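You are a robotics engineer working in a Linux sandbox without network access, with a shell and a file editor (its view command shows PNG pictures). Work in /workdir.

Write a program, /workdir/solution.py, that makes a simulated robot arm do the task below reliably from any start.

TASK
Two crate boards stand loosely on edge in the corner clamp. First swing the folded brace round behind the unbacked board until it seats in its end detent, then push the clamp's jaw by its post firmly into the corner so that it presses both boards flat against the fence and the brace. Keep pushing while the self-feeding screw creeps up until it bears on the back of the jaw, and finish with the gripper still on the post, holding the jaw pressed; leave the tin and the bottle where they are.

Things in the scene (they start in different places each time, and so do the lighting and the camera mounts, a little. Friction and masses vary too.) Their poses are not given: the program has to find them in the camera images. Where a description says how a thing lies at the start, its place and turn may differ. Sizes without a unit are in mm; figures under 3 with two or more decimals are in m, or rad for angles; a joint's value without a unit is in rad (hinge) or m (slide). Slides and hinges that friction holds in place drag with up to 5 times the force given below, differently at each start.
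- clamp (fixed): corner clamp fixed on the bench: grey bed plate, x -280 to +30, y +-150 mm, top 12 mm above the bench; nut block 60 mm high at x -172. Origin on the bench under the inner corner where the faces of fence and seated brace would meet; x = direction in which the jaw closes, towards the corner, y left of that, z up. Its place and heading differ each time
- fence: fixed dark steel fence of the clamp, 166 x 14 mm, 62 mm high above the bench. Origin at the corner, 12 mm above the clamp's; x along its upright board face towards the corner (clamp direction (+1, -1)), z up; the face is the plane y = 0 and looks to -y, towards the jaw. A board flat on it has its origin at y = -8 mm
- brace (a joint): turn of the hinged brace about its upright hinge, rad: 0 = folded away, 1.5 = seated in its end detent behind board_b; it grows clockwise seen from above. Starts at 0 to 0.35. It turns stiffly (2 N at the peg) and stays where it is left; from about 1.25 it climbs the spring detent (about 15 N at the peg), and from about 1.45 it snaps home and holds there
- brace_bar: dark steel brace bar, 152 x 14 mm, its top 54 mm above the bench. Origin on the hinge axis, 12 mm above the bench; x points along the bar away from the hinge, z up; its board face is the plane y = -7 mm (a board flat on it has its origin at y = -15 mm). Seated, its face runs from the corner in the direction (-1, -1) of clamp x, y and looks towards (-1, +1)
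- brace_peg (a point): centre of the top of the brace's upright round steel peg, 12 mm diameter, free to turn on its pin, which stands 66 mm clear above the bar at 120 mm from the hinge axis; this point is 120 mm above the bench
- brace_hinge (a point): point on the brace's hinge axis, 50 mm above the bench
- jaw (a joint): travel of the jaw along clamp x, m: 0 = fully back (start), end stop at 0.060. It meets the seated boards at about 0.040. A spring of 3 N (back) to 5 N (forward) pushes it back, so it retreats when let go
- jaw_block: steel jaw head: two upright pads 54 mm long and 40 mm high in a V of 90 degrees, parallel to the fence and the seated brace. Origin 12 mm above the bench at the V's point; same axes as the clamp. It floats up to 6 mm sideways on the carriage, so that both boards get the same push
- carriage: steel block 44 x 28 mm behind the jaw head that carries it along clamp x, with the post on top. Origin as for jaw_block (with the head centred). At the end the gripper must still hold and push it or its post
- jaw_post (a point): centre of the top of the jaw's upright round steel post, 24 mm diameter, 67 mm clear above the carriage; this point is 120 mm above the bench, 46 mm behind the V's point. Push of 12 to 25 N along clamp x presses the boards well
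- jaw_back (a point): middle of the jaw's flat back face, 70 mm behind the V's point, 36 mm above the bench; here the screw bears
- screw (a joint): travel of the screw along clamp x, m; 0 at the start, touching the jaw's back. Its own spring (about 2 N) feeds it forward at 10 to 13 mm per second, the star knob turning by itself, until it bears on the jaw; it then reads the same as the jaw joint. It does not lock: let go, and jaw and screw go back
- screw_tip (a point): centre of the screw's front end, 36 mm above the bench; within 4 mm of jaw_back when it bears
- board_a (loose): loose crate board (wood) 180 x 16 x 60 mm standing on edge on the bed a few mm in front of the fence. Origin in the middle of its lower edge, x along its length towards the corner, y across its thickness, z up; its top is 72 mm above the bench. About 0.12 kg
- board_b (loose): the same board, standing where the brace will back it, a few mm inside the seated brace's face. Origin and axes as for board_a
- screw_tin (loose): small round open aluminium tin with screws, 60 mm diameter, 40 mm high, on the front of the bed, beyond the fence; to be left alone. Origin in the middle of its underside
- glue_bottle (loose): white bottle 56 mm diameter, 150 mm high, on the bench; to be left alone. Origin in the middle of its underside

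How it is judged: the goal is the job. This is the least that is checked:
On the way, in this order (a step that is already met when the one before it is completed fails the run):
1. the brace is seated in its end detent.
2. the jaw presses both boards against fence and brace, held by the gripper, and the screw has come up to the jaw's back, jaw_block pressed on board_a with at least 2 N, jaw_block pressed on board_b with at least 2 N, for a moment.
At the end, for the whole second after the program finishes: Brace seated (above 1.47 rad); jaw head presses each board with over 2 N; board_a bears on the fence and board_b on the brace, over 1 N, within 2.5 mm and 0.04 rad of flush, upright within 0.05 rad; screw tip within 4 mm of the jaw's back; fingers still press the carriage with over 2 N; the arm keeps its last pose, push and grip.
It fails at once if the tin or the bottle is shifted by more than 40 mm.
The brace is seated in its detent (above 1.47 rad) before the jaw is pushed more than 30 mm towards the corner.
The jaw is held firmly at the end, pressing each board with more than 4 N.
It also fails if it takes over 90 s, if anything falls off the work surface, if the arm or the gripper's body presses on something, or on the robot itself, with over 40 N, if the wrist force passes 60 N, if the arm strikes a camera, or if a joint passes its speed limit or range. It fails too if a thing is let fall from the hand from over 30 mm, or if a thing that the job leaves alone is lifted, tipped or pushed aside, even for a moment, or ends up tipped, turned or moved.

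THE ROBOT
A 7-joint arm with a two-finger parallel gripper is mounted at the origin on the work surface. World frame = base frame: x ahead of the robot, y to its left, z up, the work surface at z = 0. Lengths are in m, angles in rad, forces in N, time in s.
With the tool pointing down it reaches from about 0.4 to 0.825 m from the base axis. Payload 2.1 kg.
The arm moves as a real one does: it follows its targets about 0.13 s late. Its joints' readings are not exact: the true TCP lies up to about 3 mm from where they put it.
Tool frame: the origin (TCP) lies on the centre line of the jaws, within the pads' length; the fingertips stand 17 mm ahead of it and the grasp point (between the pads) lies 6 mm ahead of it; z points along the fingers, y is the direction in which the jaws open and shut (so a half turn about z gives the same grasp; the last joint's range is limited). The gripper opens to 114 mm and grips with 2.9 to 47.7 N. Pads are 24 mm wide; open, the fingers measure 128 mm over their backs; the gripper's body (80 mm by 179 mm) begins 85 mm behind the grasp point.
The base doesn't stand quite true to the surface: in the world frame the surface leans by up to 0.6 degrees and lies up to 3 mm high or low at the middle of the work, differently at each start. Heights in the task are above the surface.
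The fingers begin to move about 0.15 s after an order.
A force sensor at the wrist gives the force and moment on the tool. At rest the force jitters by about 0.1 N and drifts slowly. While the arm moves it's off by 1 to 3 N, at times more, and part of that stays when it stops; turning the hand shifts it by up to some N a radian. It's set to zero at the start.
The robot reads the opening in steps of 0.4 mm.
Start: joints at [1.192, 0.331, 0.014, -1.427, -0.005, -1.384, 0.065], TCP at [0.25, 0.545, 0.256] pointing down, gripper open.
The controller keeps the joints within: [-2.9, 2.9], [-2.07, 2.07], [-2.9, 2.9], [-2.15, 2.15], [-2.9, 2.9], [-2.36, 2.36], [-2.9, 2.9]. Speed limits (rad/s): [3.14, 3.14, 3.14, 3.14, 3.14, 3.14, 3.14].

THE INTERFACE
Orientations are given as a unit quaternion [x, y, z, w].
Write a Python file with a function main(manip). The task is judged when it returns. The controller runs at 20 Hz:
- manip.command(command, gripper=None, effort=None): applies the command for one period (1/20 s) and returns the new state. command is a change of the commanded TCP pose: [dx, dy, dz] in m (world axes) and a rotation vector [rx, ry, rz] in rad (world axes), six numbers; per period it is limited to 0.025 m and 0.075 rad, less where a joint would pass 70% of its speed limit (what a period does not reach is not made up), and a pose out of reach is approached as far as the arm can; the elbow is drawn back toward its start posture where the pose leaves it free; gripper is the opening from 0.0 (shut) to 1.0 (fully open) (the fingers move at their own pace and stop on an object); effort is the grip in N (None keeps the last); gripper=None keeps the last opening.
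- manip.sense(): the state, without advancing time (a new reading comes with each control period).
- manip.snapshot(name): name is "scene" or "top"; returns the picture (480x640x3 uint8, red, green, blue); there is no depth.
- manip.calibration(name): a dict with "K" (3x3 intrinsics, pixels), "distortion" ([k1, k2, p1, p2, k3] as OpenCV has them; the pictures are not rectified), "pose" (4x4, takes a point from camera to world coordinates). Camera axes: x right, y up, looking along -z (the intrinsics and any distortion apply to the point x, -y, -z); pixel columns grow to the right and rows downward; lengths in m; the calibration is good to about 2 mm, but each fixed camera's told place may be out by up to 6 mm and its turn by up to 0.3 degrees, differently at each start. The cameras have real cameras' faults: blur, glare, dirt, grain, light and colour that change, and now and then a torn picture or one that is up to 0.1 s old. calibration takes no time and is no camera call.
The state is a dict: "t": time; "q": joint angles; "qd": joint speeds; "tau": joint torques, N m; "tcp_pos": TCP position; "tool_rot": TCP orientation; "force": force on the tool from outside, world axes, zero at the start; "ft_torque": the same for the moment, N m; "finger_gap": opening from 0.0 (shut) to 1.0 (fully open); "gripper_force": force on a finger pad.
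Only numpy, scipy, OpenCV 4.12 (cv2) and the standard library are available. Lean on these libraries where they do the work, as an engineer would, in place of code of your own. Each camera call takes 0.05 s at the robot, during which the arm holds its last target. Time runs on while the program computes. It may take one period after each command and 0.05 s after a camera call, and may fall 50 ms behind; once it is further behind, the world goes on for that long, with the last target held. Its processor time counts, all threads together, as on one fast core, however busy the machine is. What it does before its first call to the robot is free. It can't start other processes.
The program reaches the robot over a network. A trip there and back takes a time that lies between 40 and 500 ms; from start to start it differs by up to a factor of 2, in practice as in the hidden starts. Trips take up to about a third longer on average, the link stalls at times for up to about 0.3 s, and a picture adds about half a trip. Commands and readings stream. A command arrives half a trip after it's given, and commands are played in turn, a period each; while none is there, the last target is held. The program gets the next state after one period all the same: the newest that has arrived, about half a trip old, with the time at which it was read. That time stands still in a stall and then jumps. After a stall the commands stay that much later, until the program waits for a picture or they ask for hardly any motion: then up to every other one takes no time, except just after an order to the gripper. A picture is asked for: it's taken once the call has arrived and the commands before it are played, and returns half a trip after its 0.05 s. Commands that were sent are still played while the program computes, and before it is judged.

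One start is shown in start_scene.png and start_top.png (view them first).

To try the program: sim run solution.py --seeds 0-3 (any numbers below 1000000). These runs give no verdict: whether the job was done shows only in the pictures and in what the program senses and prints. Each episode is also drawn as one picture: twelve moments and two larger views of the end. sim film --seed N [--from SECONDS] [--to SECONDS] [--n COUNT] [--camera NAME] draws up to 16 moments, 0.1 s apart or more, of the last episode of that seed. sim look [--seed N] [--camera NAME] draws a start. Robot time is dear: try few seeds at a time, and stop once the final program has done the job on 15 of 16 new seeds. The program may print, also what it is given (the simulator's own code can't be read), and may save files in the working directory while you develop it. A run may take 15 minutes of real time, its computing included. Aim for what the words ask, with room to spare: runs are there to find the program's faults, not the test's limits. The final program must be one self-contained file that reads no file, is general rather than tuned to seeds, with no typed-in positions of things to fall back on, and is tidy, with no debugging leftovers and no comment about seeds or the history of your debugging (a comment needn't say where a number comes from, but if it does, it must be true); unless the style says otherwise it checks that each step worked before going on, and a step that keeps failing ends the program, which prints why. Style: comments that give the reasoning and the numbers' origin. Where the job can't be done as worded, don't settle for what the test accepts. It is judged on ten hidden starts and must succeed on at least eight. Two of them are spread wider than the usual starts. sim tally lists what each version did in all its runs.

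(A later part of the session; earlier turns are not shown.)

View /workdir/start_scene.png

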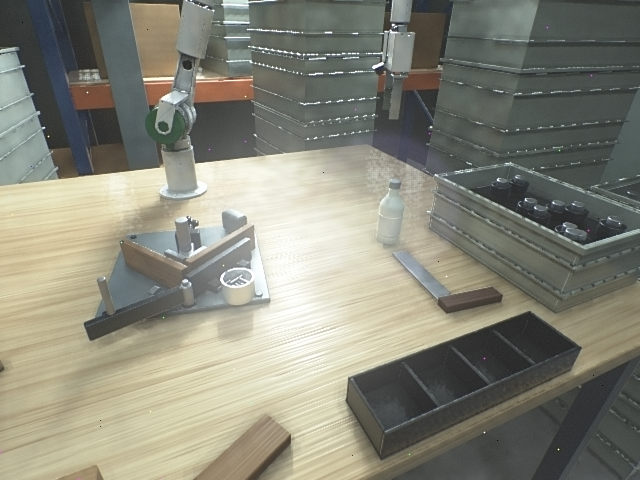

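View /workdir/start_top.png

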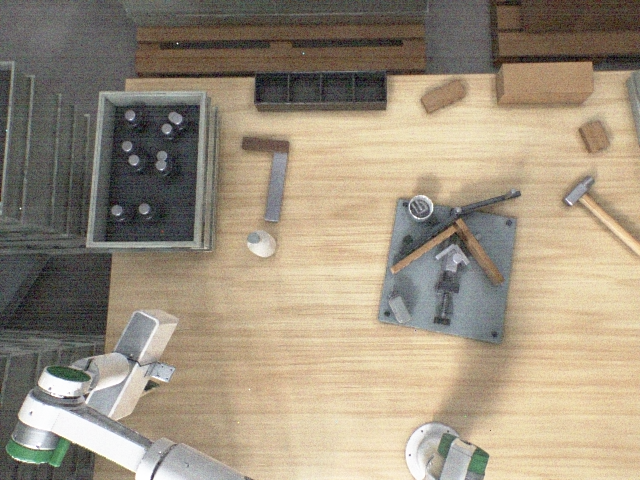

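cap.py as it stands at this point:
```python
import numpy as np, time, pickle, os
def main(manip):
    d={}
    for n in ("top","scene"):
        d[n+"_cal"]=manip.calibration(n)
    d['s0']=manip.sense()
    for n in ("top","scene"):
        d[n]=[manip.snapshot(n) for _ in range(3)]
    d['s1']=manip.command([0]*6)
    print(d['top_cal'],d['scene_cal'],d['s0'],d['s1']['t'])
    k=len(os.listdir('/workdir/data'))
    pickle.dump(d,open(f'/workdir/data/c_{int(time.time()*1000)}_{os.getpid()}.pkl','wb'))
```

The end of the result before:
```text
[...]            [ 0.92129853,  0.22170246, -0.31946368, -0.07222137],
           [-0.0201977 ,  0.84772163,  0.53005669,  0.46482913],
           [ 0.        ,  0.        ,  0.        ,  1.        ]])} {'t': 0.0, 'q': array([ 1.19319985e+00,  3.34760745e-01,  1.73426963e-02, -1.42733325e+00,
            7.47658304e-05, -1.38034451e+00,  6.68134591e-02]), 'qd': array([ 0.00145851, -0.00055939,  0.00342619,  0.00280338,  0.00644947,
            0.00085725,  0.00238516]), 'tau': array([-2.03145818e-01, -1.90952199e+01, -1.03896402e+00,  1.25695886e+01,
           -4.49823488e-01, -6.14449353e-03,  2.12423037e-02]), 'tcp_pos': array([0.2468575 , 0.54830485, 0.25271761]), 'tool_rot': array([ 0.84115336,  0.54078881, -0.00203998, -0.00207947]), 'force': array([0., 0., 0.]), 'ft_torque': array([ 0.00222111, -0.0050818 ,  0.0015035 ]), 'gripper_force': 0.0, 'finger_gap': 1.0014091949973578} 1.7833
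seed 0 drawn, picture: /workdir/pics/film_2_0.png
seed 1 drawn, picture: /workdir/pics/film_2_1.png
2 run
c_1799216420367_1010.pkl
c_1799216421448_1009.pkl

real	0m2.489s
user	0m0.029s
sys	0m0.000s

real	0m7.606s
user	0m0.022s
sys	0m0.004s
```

```bash
cd /workdir; for s in $(seq 0 15); do for c in top scene; do p=$(sim look --seed $s --camera $c | awk '{print $2}'); cp $p data/look_${c}_$s.png; done; done; python3 -c "
import cv2,numpy as np
for c in ('top','scene'):
    ims=[cv2.imread(f'data/look_{c}_{s}.png') for s in range(16)]
    print(ims[0].shape)
    ims=[cv2.resize(i,(480,360),interpolation=cv2.INTER_AREA) for i in ims]
    cv2.imwrite(f'/tmp/m_{c}.png',np.vstack([np.hstack(ims[i*4:i*4+4]) for i in range(4)]))
"
```

View /tmp/m_top.png

View /tmp/m_scene.png

View /workdir/pics/film_2_0.png

```text
(480, 640, 3)
(480, 640, 3)
```

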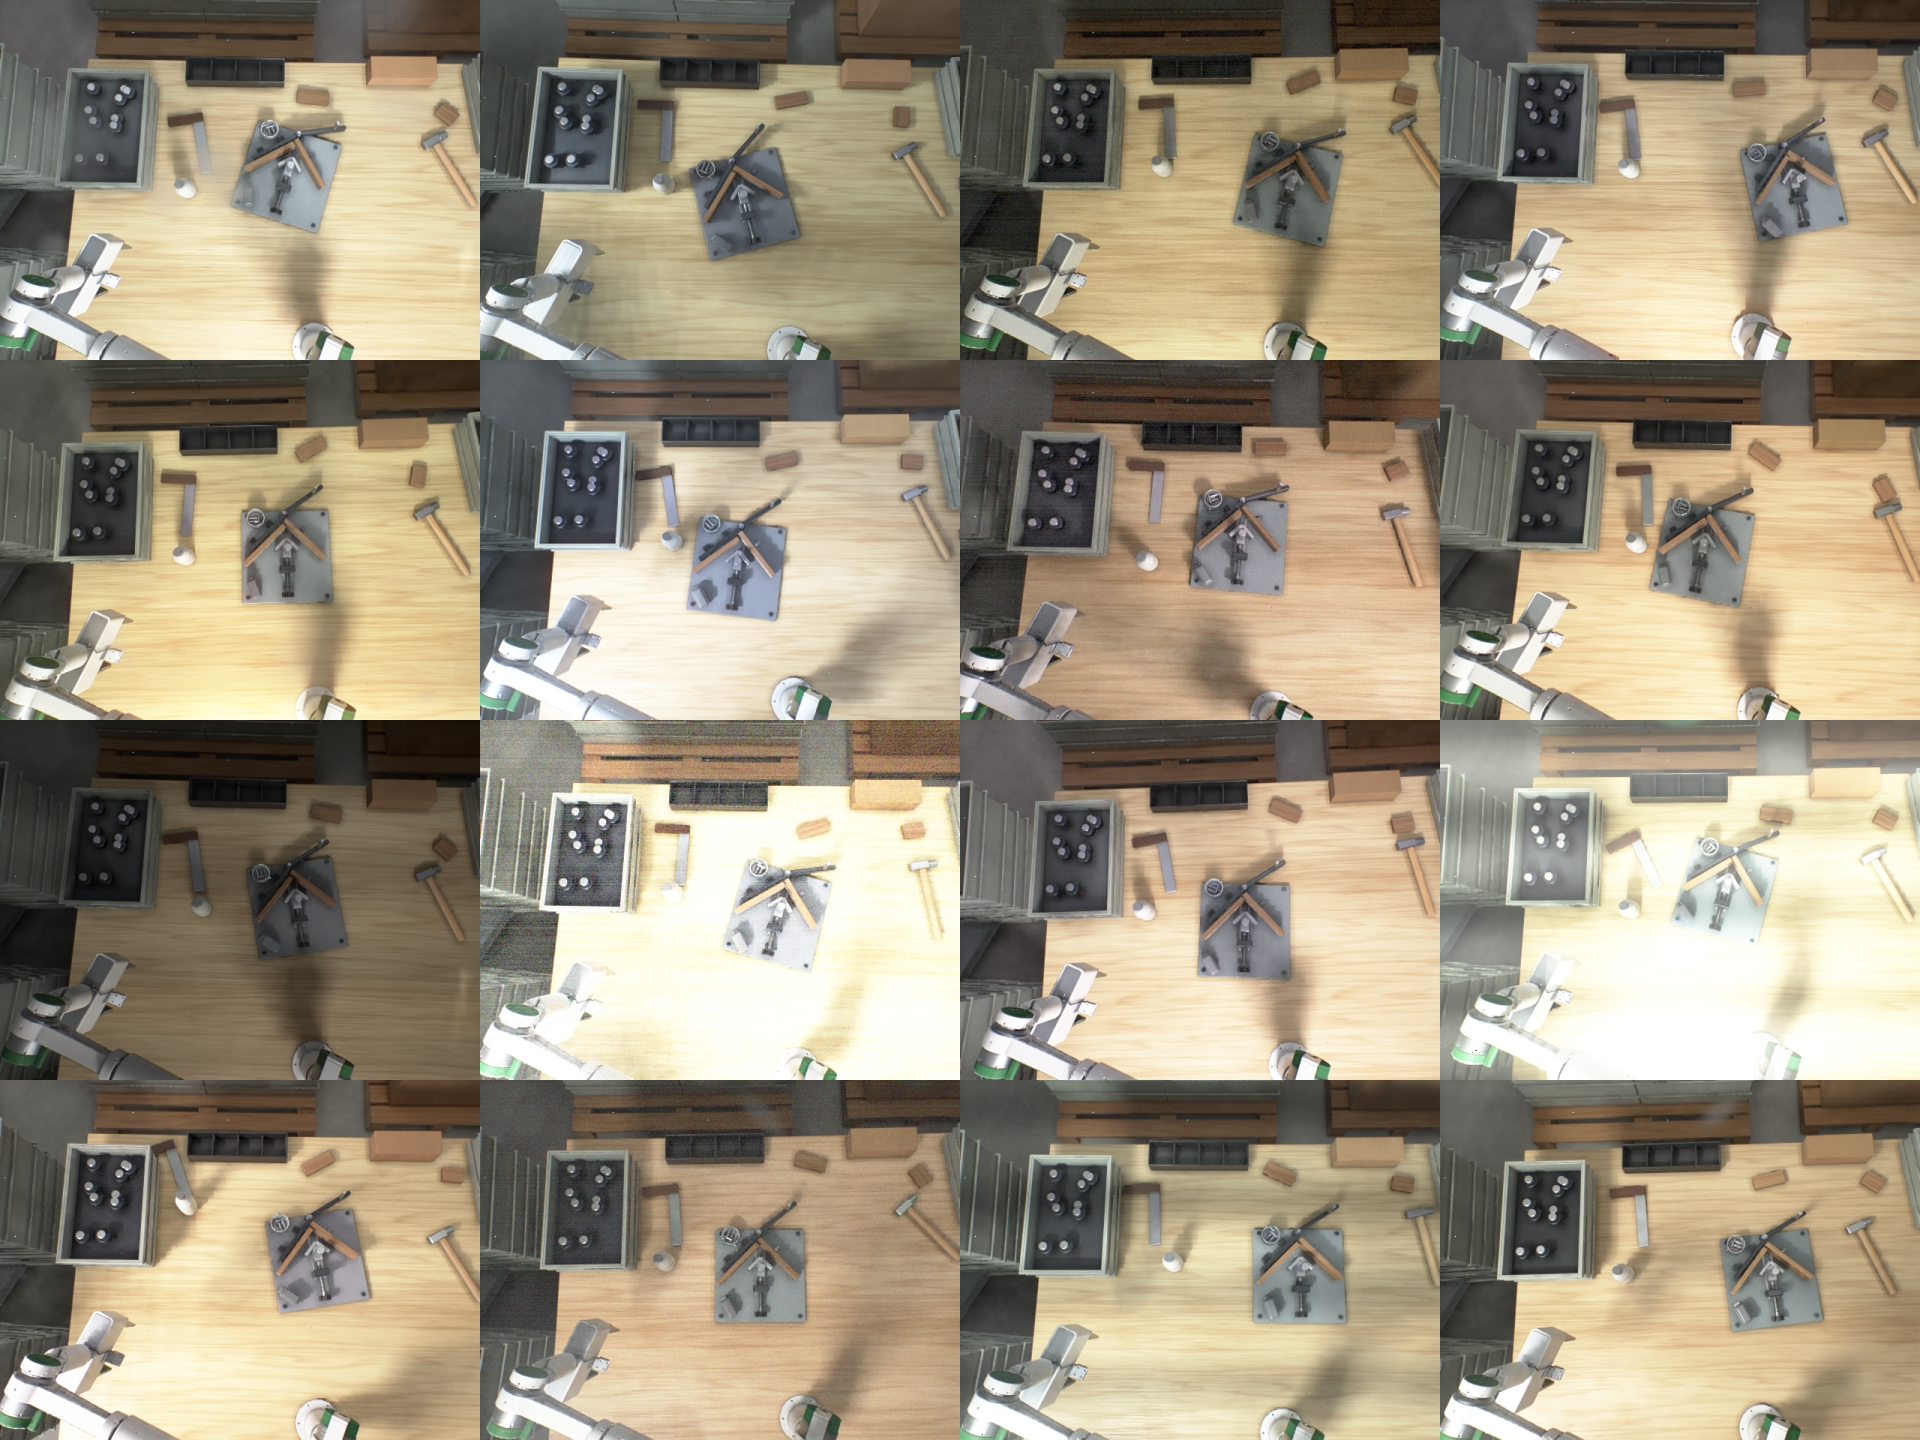

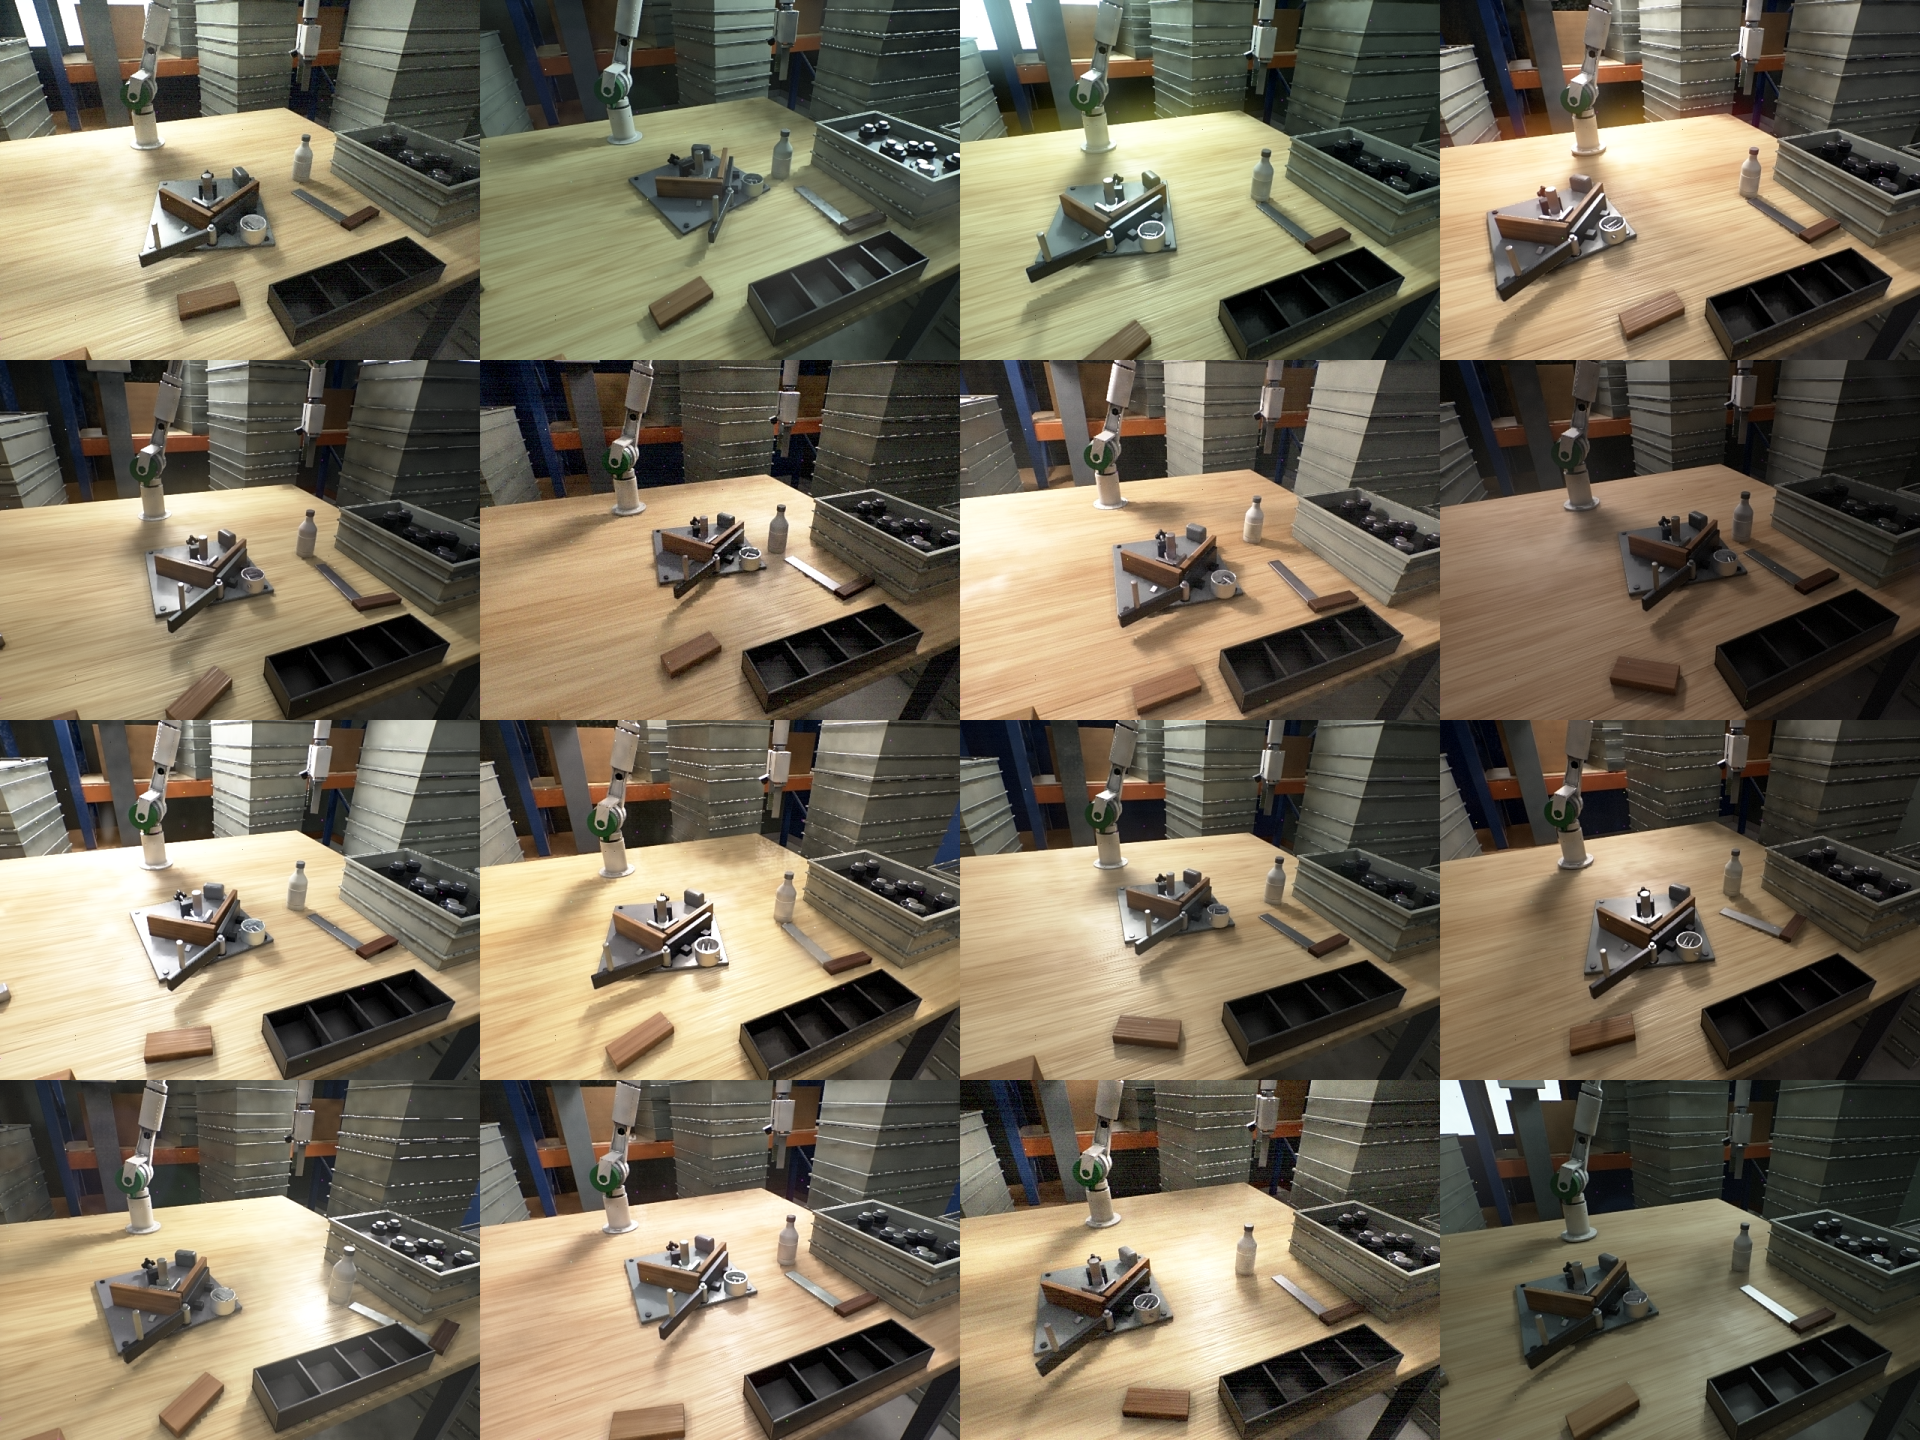

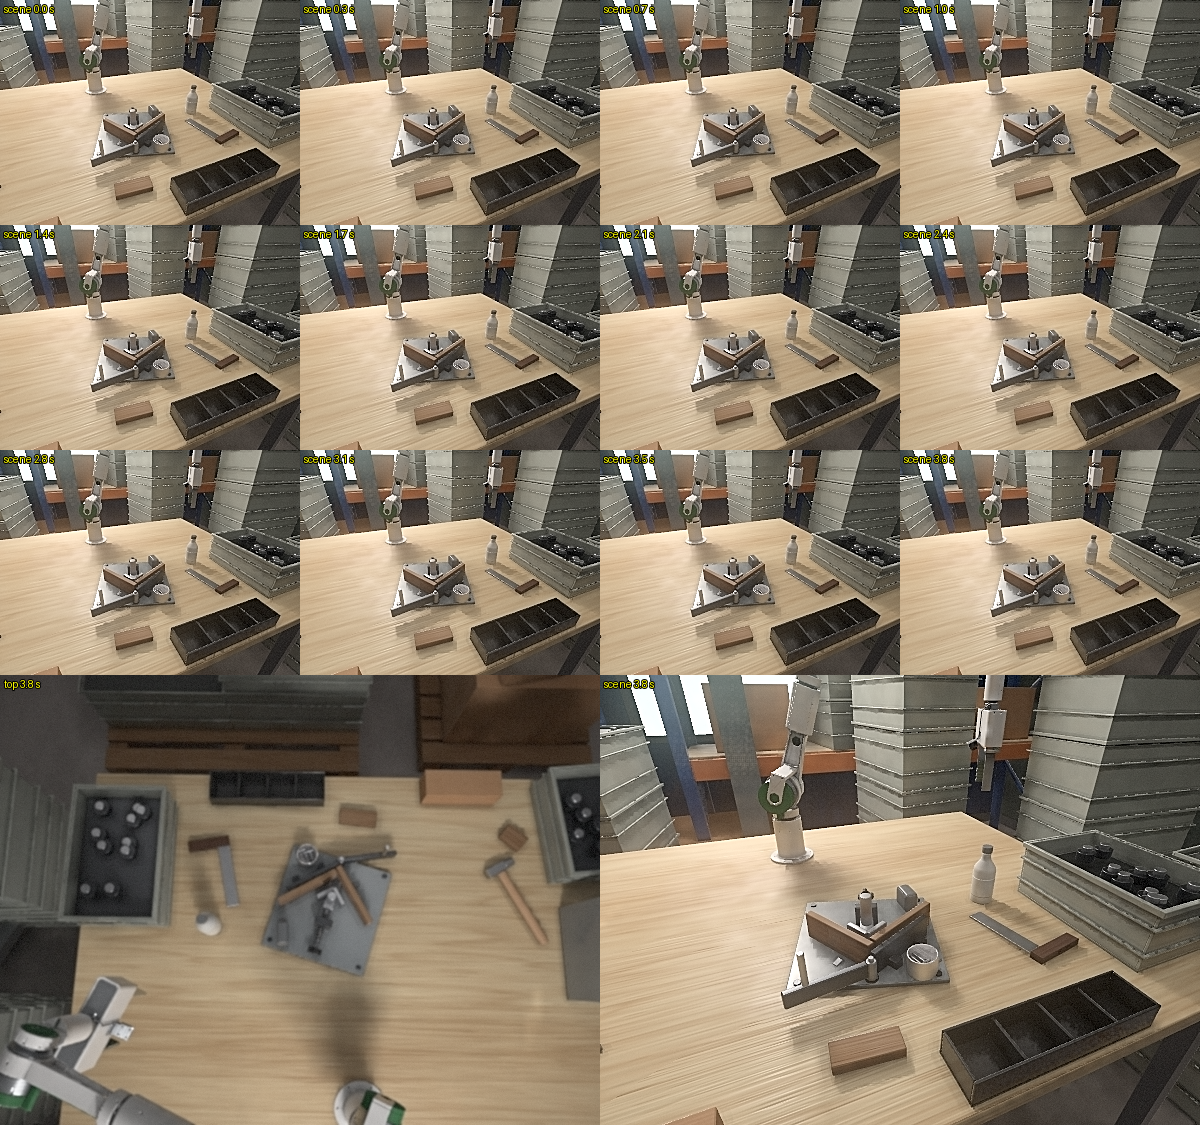

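```bash
cd /workdir; cat > cap.py <<'E'
import numpy as np, time, pickle, os
def main(manip):
    d={}
    for n in ("top","scene"):
        d[n+"_cal"]=manip.calibration(n)
    for n in ("top","scene"):
        d[n]=[manip.snapshot(n) for _ in range(2)]
    f=f'/workdir/data/c_{int(time.time()*1000)}_{os.getpid()}.pkl'
    pickle.dump(d,open(f,'wb')); print(f)
E
sim run cap.py --seeds 2-13 > /tmp/o.txt; python3 - <<'E'
import re,os,pickle,glob
t=open('/tmp/o.txt').read()
for s,f in re.findall(r'seed (\d+): ran.*?(/workdir/data/c_\S+)',t,re.S): os.rename(f,f'/workdir/data/s{s}.pkl')
for f in glob.glob('/workdir/data/c_*'):
    d=pickle.load(open(f,'rb')); os.rename(f,'/workdir/data/s%d.pkl'%(0 if abs(d['top_cal']['pose'][0,3]-.34366)<1e-4 else 1))
E
ls data/*.pkl; grep ran /tmp/o.txt
python3 - <<'E'
import pickle,cv2,numpy as np
rows=[]
for s in range(14):
    d=pickle.load(open(f'/workdir/data/s{s}.pkl','rb'))
    rows.append(np.hstack([d['top'][0][60:360,240:580],d['scene'][0][150:450,50:390]])[...,::-1])
rows.append(rows[0]*0)
cv2.imwrite('/tmp/m.png',np.vstack([np.hstack(rows[i*3:i*3+3]) for i in range(5)]))
E
```

View /tmp/m.png

```text
data/s0.pkl
data/s1.pkl
data/s10.pkl
data/s11.pkl
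data/s12.pkl
data/s13.pkl
data/s2.pkl
data/s3.pkl
data/s4.pkl
data/s5.pkl
data/s6.pkl
data/s7.pkl
data/s8.pkl
data/s9.pkl
seed 2: ran (3.15 s)
seed 3: ran (2.54 s)
seed 4: ran (2.53 s)
seed 5: ran (3.1 s)
seed 6: ran (2.82 s)
seed 7: ran (2.65 s)
seed 8: ran (3.28 s)
seed 9: ran (2.62 s)
seed 10: ran (2.76 s)
seed 11: ran (3.21 s)
seed 12: ran (2.69 s)
seed 13: ran (2.6 s)
```

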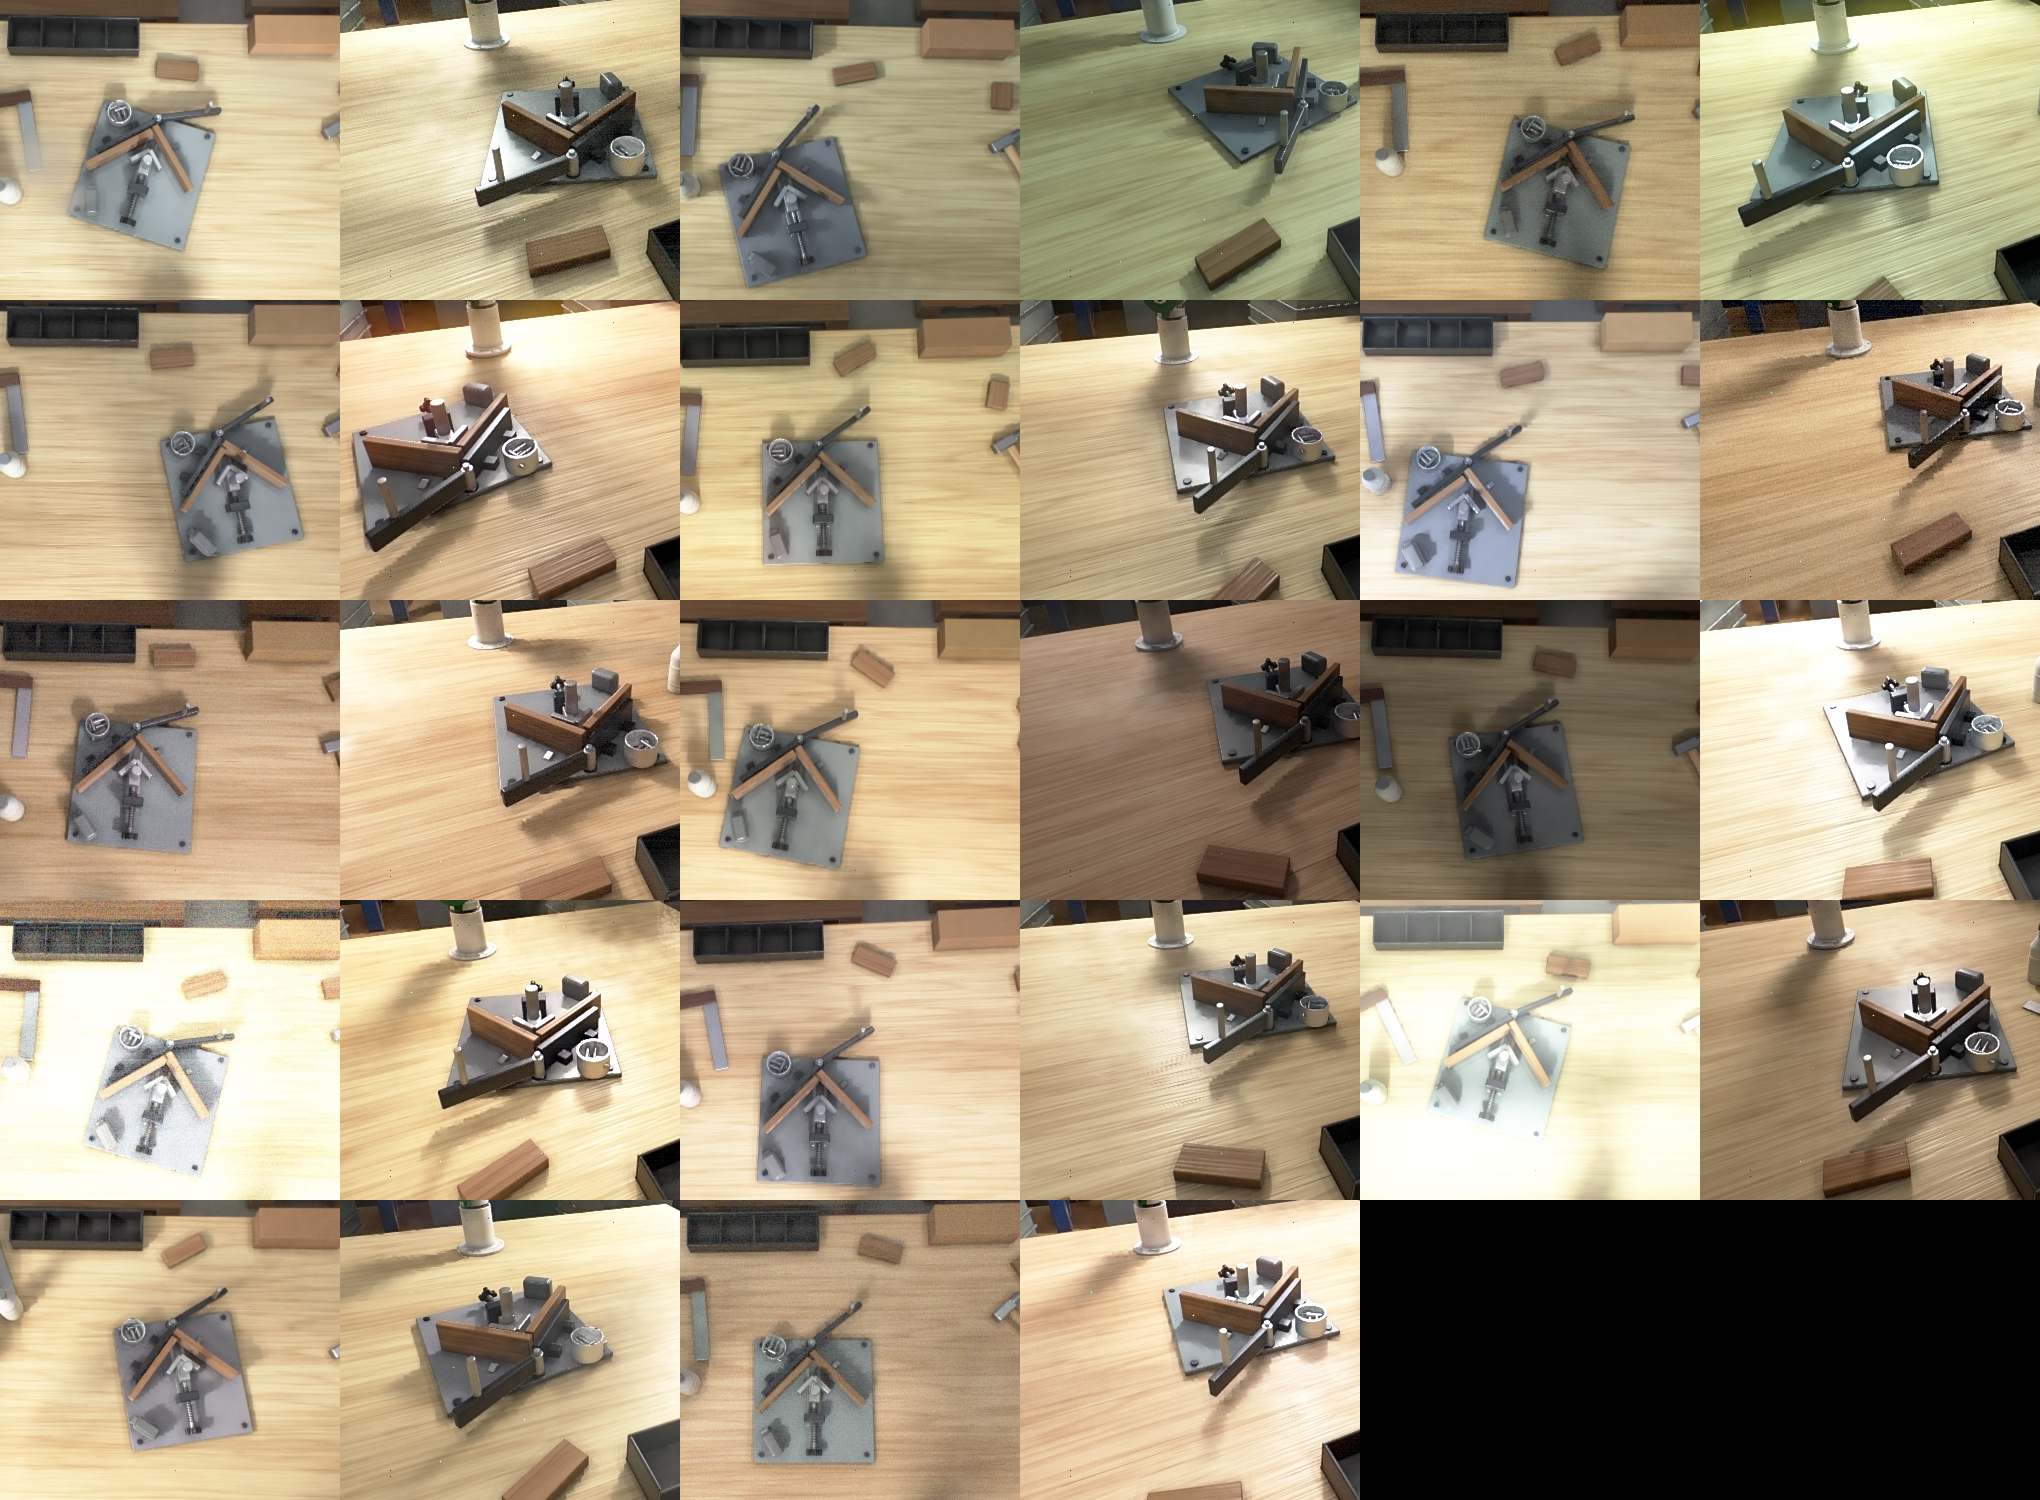

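```bash
cd /workdir; mkdir -p dev; cat > dev/v0.py <<'E'
import pickle,cv2,numpy as np,time
from scipy import ndimage, optimize
def proj(cal,P):
    T=cal['pose']; c=(P-T[:3,3])@T[:3,:3]*[1,-1,-1]
    u=c[...,:2]/c[...,2:]; r2=(u*u).sum(-1,keepdims=True); u=u*(1+cal['distortion'][0]*r2)
    K=cal['K']; return u*[K[0,0],K[1,1]]+K[:2,2]
def W(p,P):
    c,s=np.cos(p[2]),np.sin(p[2]); P=np.asarray(P,float)
    return np.stack([p[0]+c*P[...,0]-s*P[...,1],p[1]+s*P[...,0]+c*P[...,1],P[...,2]],-1)
def rect(im,cal,p,z,res=.001,ext=(-.32,.18,-.2,.2)):
    xs=np.arange(ext[1],ext[0],-res); ys=np.arange(ext[3],ext[2],-res)
    X,Y=np.meshgrid(xs,ys,indexing='ij'); uv=proj(cal,W(p,np.stack([X,Y,X*0+z],-1))).astype('f4')
    return cv2.remap(im,uv[...,0],uv[...,1],cv2.INTER_CUBIC)
def field(im,s):
    g=cv2.GaussianBlur(im.astype('f4'),(0,0),s); gx=cv2.Sobel(g,-1,1,0)/8; gy=cv2.Sobel(g,-1,0,1)/8
    a=(gx*gx-gy*gy).sum(-1); b=(2*gx*gy).sum(-1); m=(gx*gx+gy*gy).sum(-1); n=m+np.percentile(m,85)
    return np.dstack([a/n,b/n])
out={}
for s in range(14):
    d=pickle.load(open(f'data/s{s}.pkl','rb')); im=np.mean(d['top'],0).astype('f4'); cal=d['top_cal']
    res=.004; o=rect(im,cal,(0,0,0),.012,res,(.1,1,-.55,.55)); F=field(o,1); best=(-1,)
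    for h in np.radians(np.arange(-44,45,2)):
        T=np.zeros((121,121,3),'f4'); C=W((0,0,h),[[.155,.15,0],[-.155,.15,0],[-.155,-.15,0],[.155,-.15,0]])
        cv2.fillPoly(T,[np.int32((60-C[:,1::-1]/res)*16)],(1,1,1),shift=4)
        g=cv2.GaussianBlur(T[...,0],(0,0),1); gx=cv2.Sobel(g,-1,1,0); gy=cv2.Sobel(g,-1,0,1)
        r=cv2.matchTemplate(F,np.dstack([gx*gx-gy*gy,2*gx*gy]),cv2.TM_CCORR); _,v,_,l=cv2.minMaxLoc(r)
        if v>best[0]: best=(v,1-(l[1]+60)*res,.55-(l[0]+60)*res,h)
    _,x,y,h=best; p=np.array([x+.125*np.cos(h),y+.125*np.sin(h),h])
    g=cv2.GaussianBlur(im,(0,0),1)
    t=np.linspace(0,1,60)[:,None]; C=np.array([[.03,.15,.012],[-.28,.15,.012],[-.28,-.15,.012],[.03,-.15,.012]])
    P=np.vstack([C[i]*(1-t)+C[(i+1)%4]*t for i in range(4)]); N=np.repeat([[0,1,0],[-1,0,0],[0,-1,0],[1,0,0]],60,0)*.002
    def sc(q):
        q=q*[.001,.001,.01]
        a,b=[proj(cal,W(p+q,P+k*N)) for k in (1,-1)]
        D=np.stack([ndimage.map_coordinates(g[...,c],a.T[::-1],order=1)-ndimage.map_coordinates(g[...,c],b.T[::-1],order=1) for c in range(3)],-1)
        return -np.linalg.norm(D,axis=1).mean()
    r=optimize.minimize(sc,[0,0,0],method='Nelder-Mead',options=dict(initial_simplex=np.vstack([np.zeros(3),np.eye(3)*2])))
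    p=p+r.x*[.001,.001,.01]; out[s]=p; print(s,p.round(4),r.fun)
pickle.dump(out,open('dev/p0.pkl','wb'))
ims=[]
for z in (.012,.054,.072,.12):
    acc=0
    for s in range(14):
        d=pickle.load(open(f'data/s{s}.pkl','rb')); im=np.mean(d['top'],0).astype('f4')
        o=rect(im,d['top_cal'],out[s],z,.0005); acc=acc+(o-o.mean())/o.std()
    o=np.clip(acc/14*60+150,0,255).astype('u1')[...,::-1].copy()
    for x in range(-300,180,20):
        cv2.putText(o,str(x),(0,(180-x)*2+4),0,.4,(0,0,255))
        for y in range(-180,200,20): cv2.circle(o,((200-y)*2,(180-x)*2),1,(0,0,255) if x and y else (0,255,0),-1)
    ims.append(o)
cv2.imwrite('/tmp/a.png',np.hstack(ims[:2]));cv2.imwrite('/tmp/b.png',np.hstack(ims[2:]))
E
python3 dev/v0.py
```

View /tmp/a.png

View /tmp/b.png

```text
0 [ 0.6549  0.0571 -0.2672] -25.143041610717773
1 [0.5686 0.1822 0.2662] -22.074064254760742
2 [ 0.6023 -0.0471 -0.2494] -22.83766746520996
3 [ 0.5965 -0.1101  0.2128] -20.124950408935547
4 [ 0.6107  0.081  -0.0132] -23.030141830444336
5 [ 0.5453  0.158  -0.1346] -30.963258743286133
6 [ 0.6504  0.0965 -0.0822] -22.596364974975586
7 [ 0.6057  0.1689 -0.1616] -26.937381744384766
8 [0.6196 0.0757 0.1554] -13.203839302062988
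9 [ 0.6131  0.0361 -0.2375] -19.627025604248047
10 [ 0.5496  0.1229 -0.0609] -30.594676971435547
11 [ 0.6451  0.0802 -0.2594] -14.686397552490234
12 [0.6333 0.0224 0.1958] -20.40044593811035
13 [ 0.5852  0.1285 -0.0156] -21.414669036865234
```

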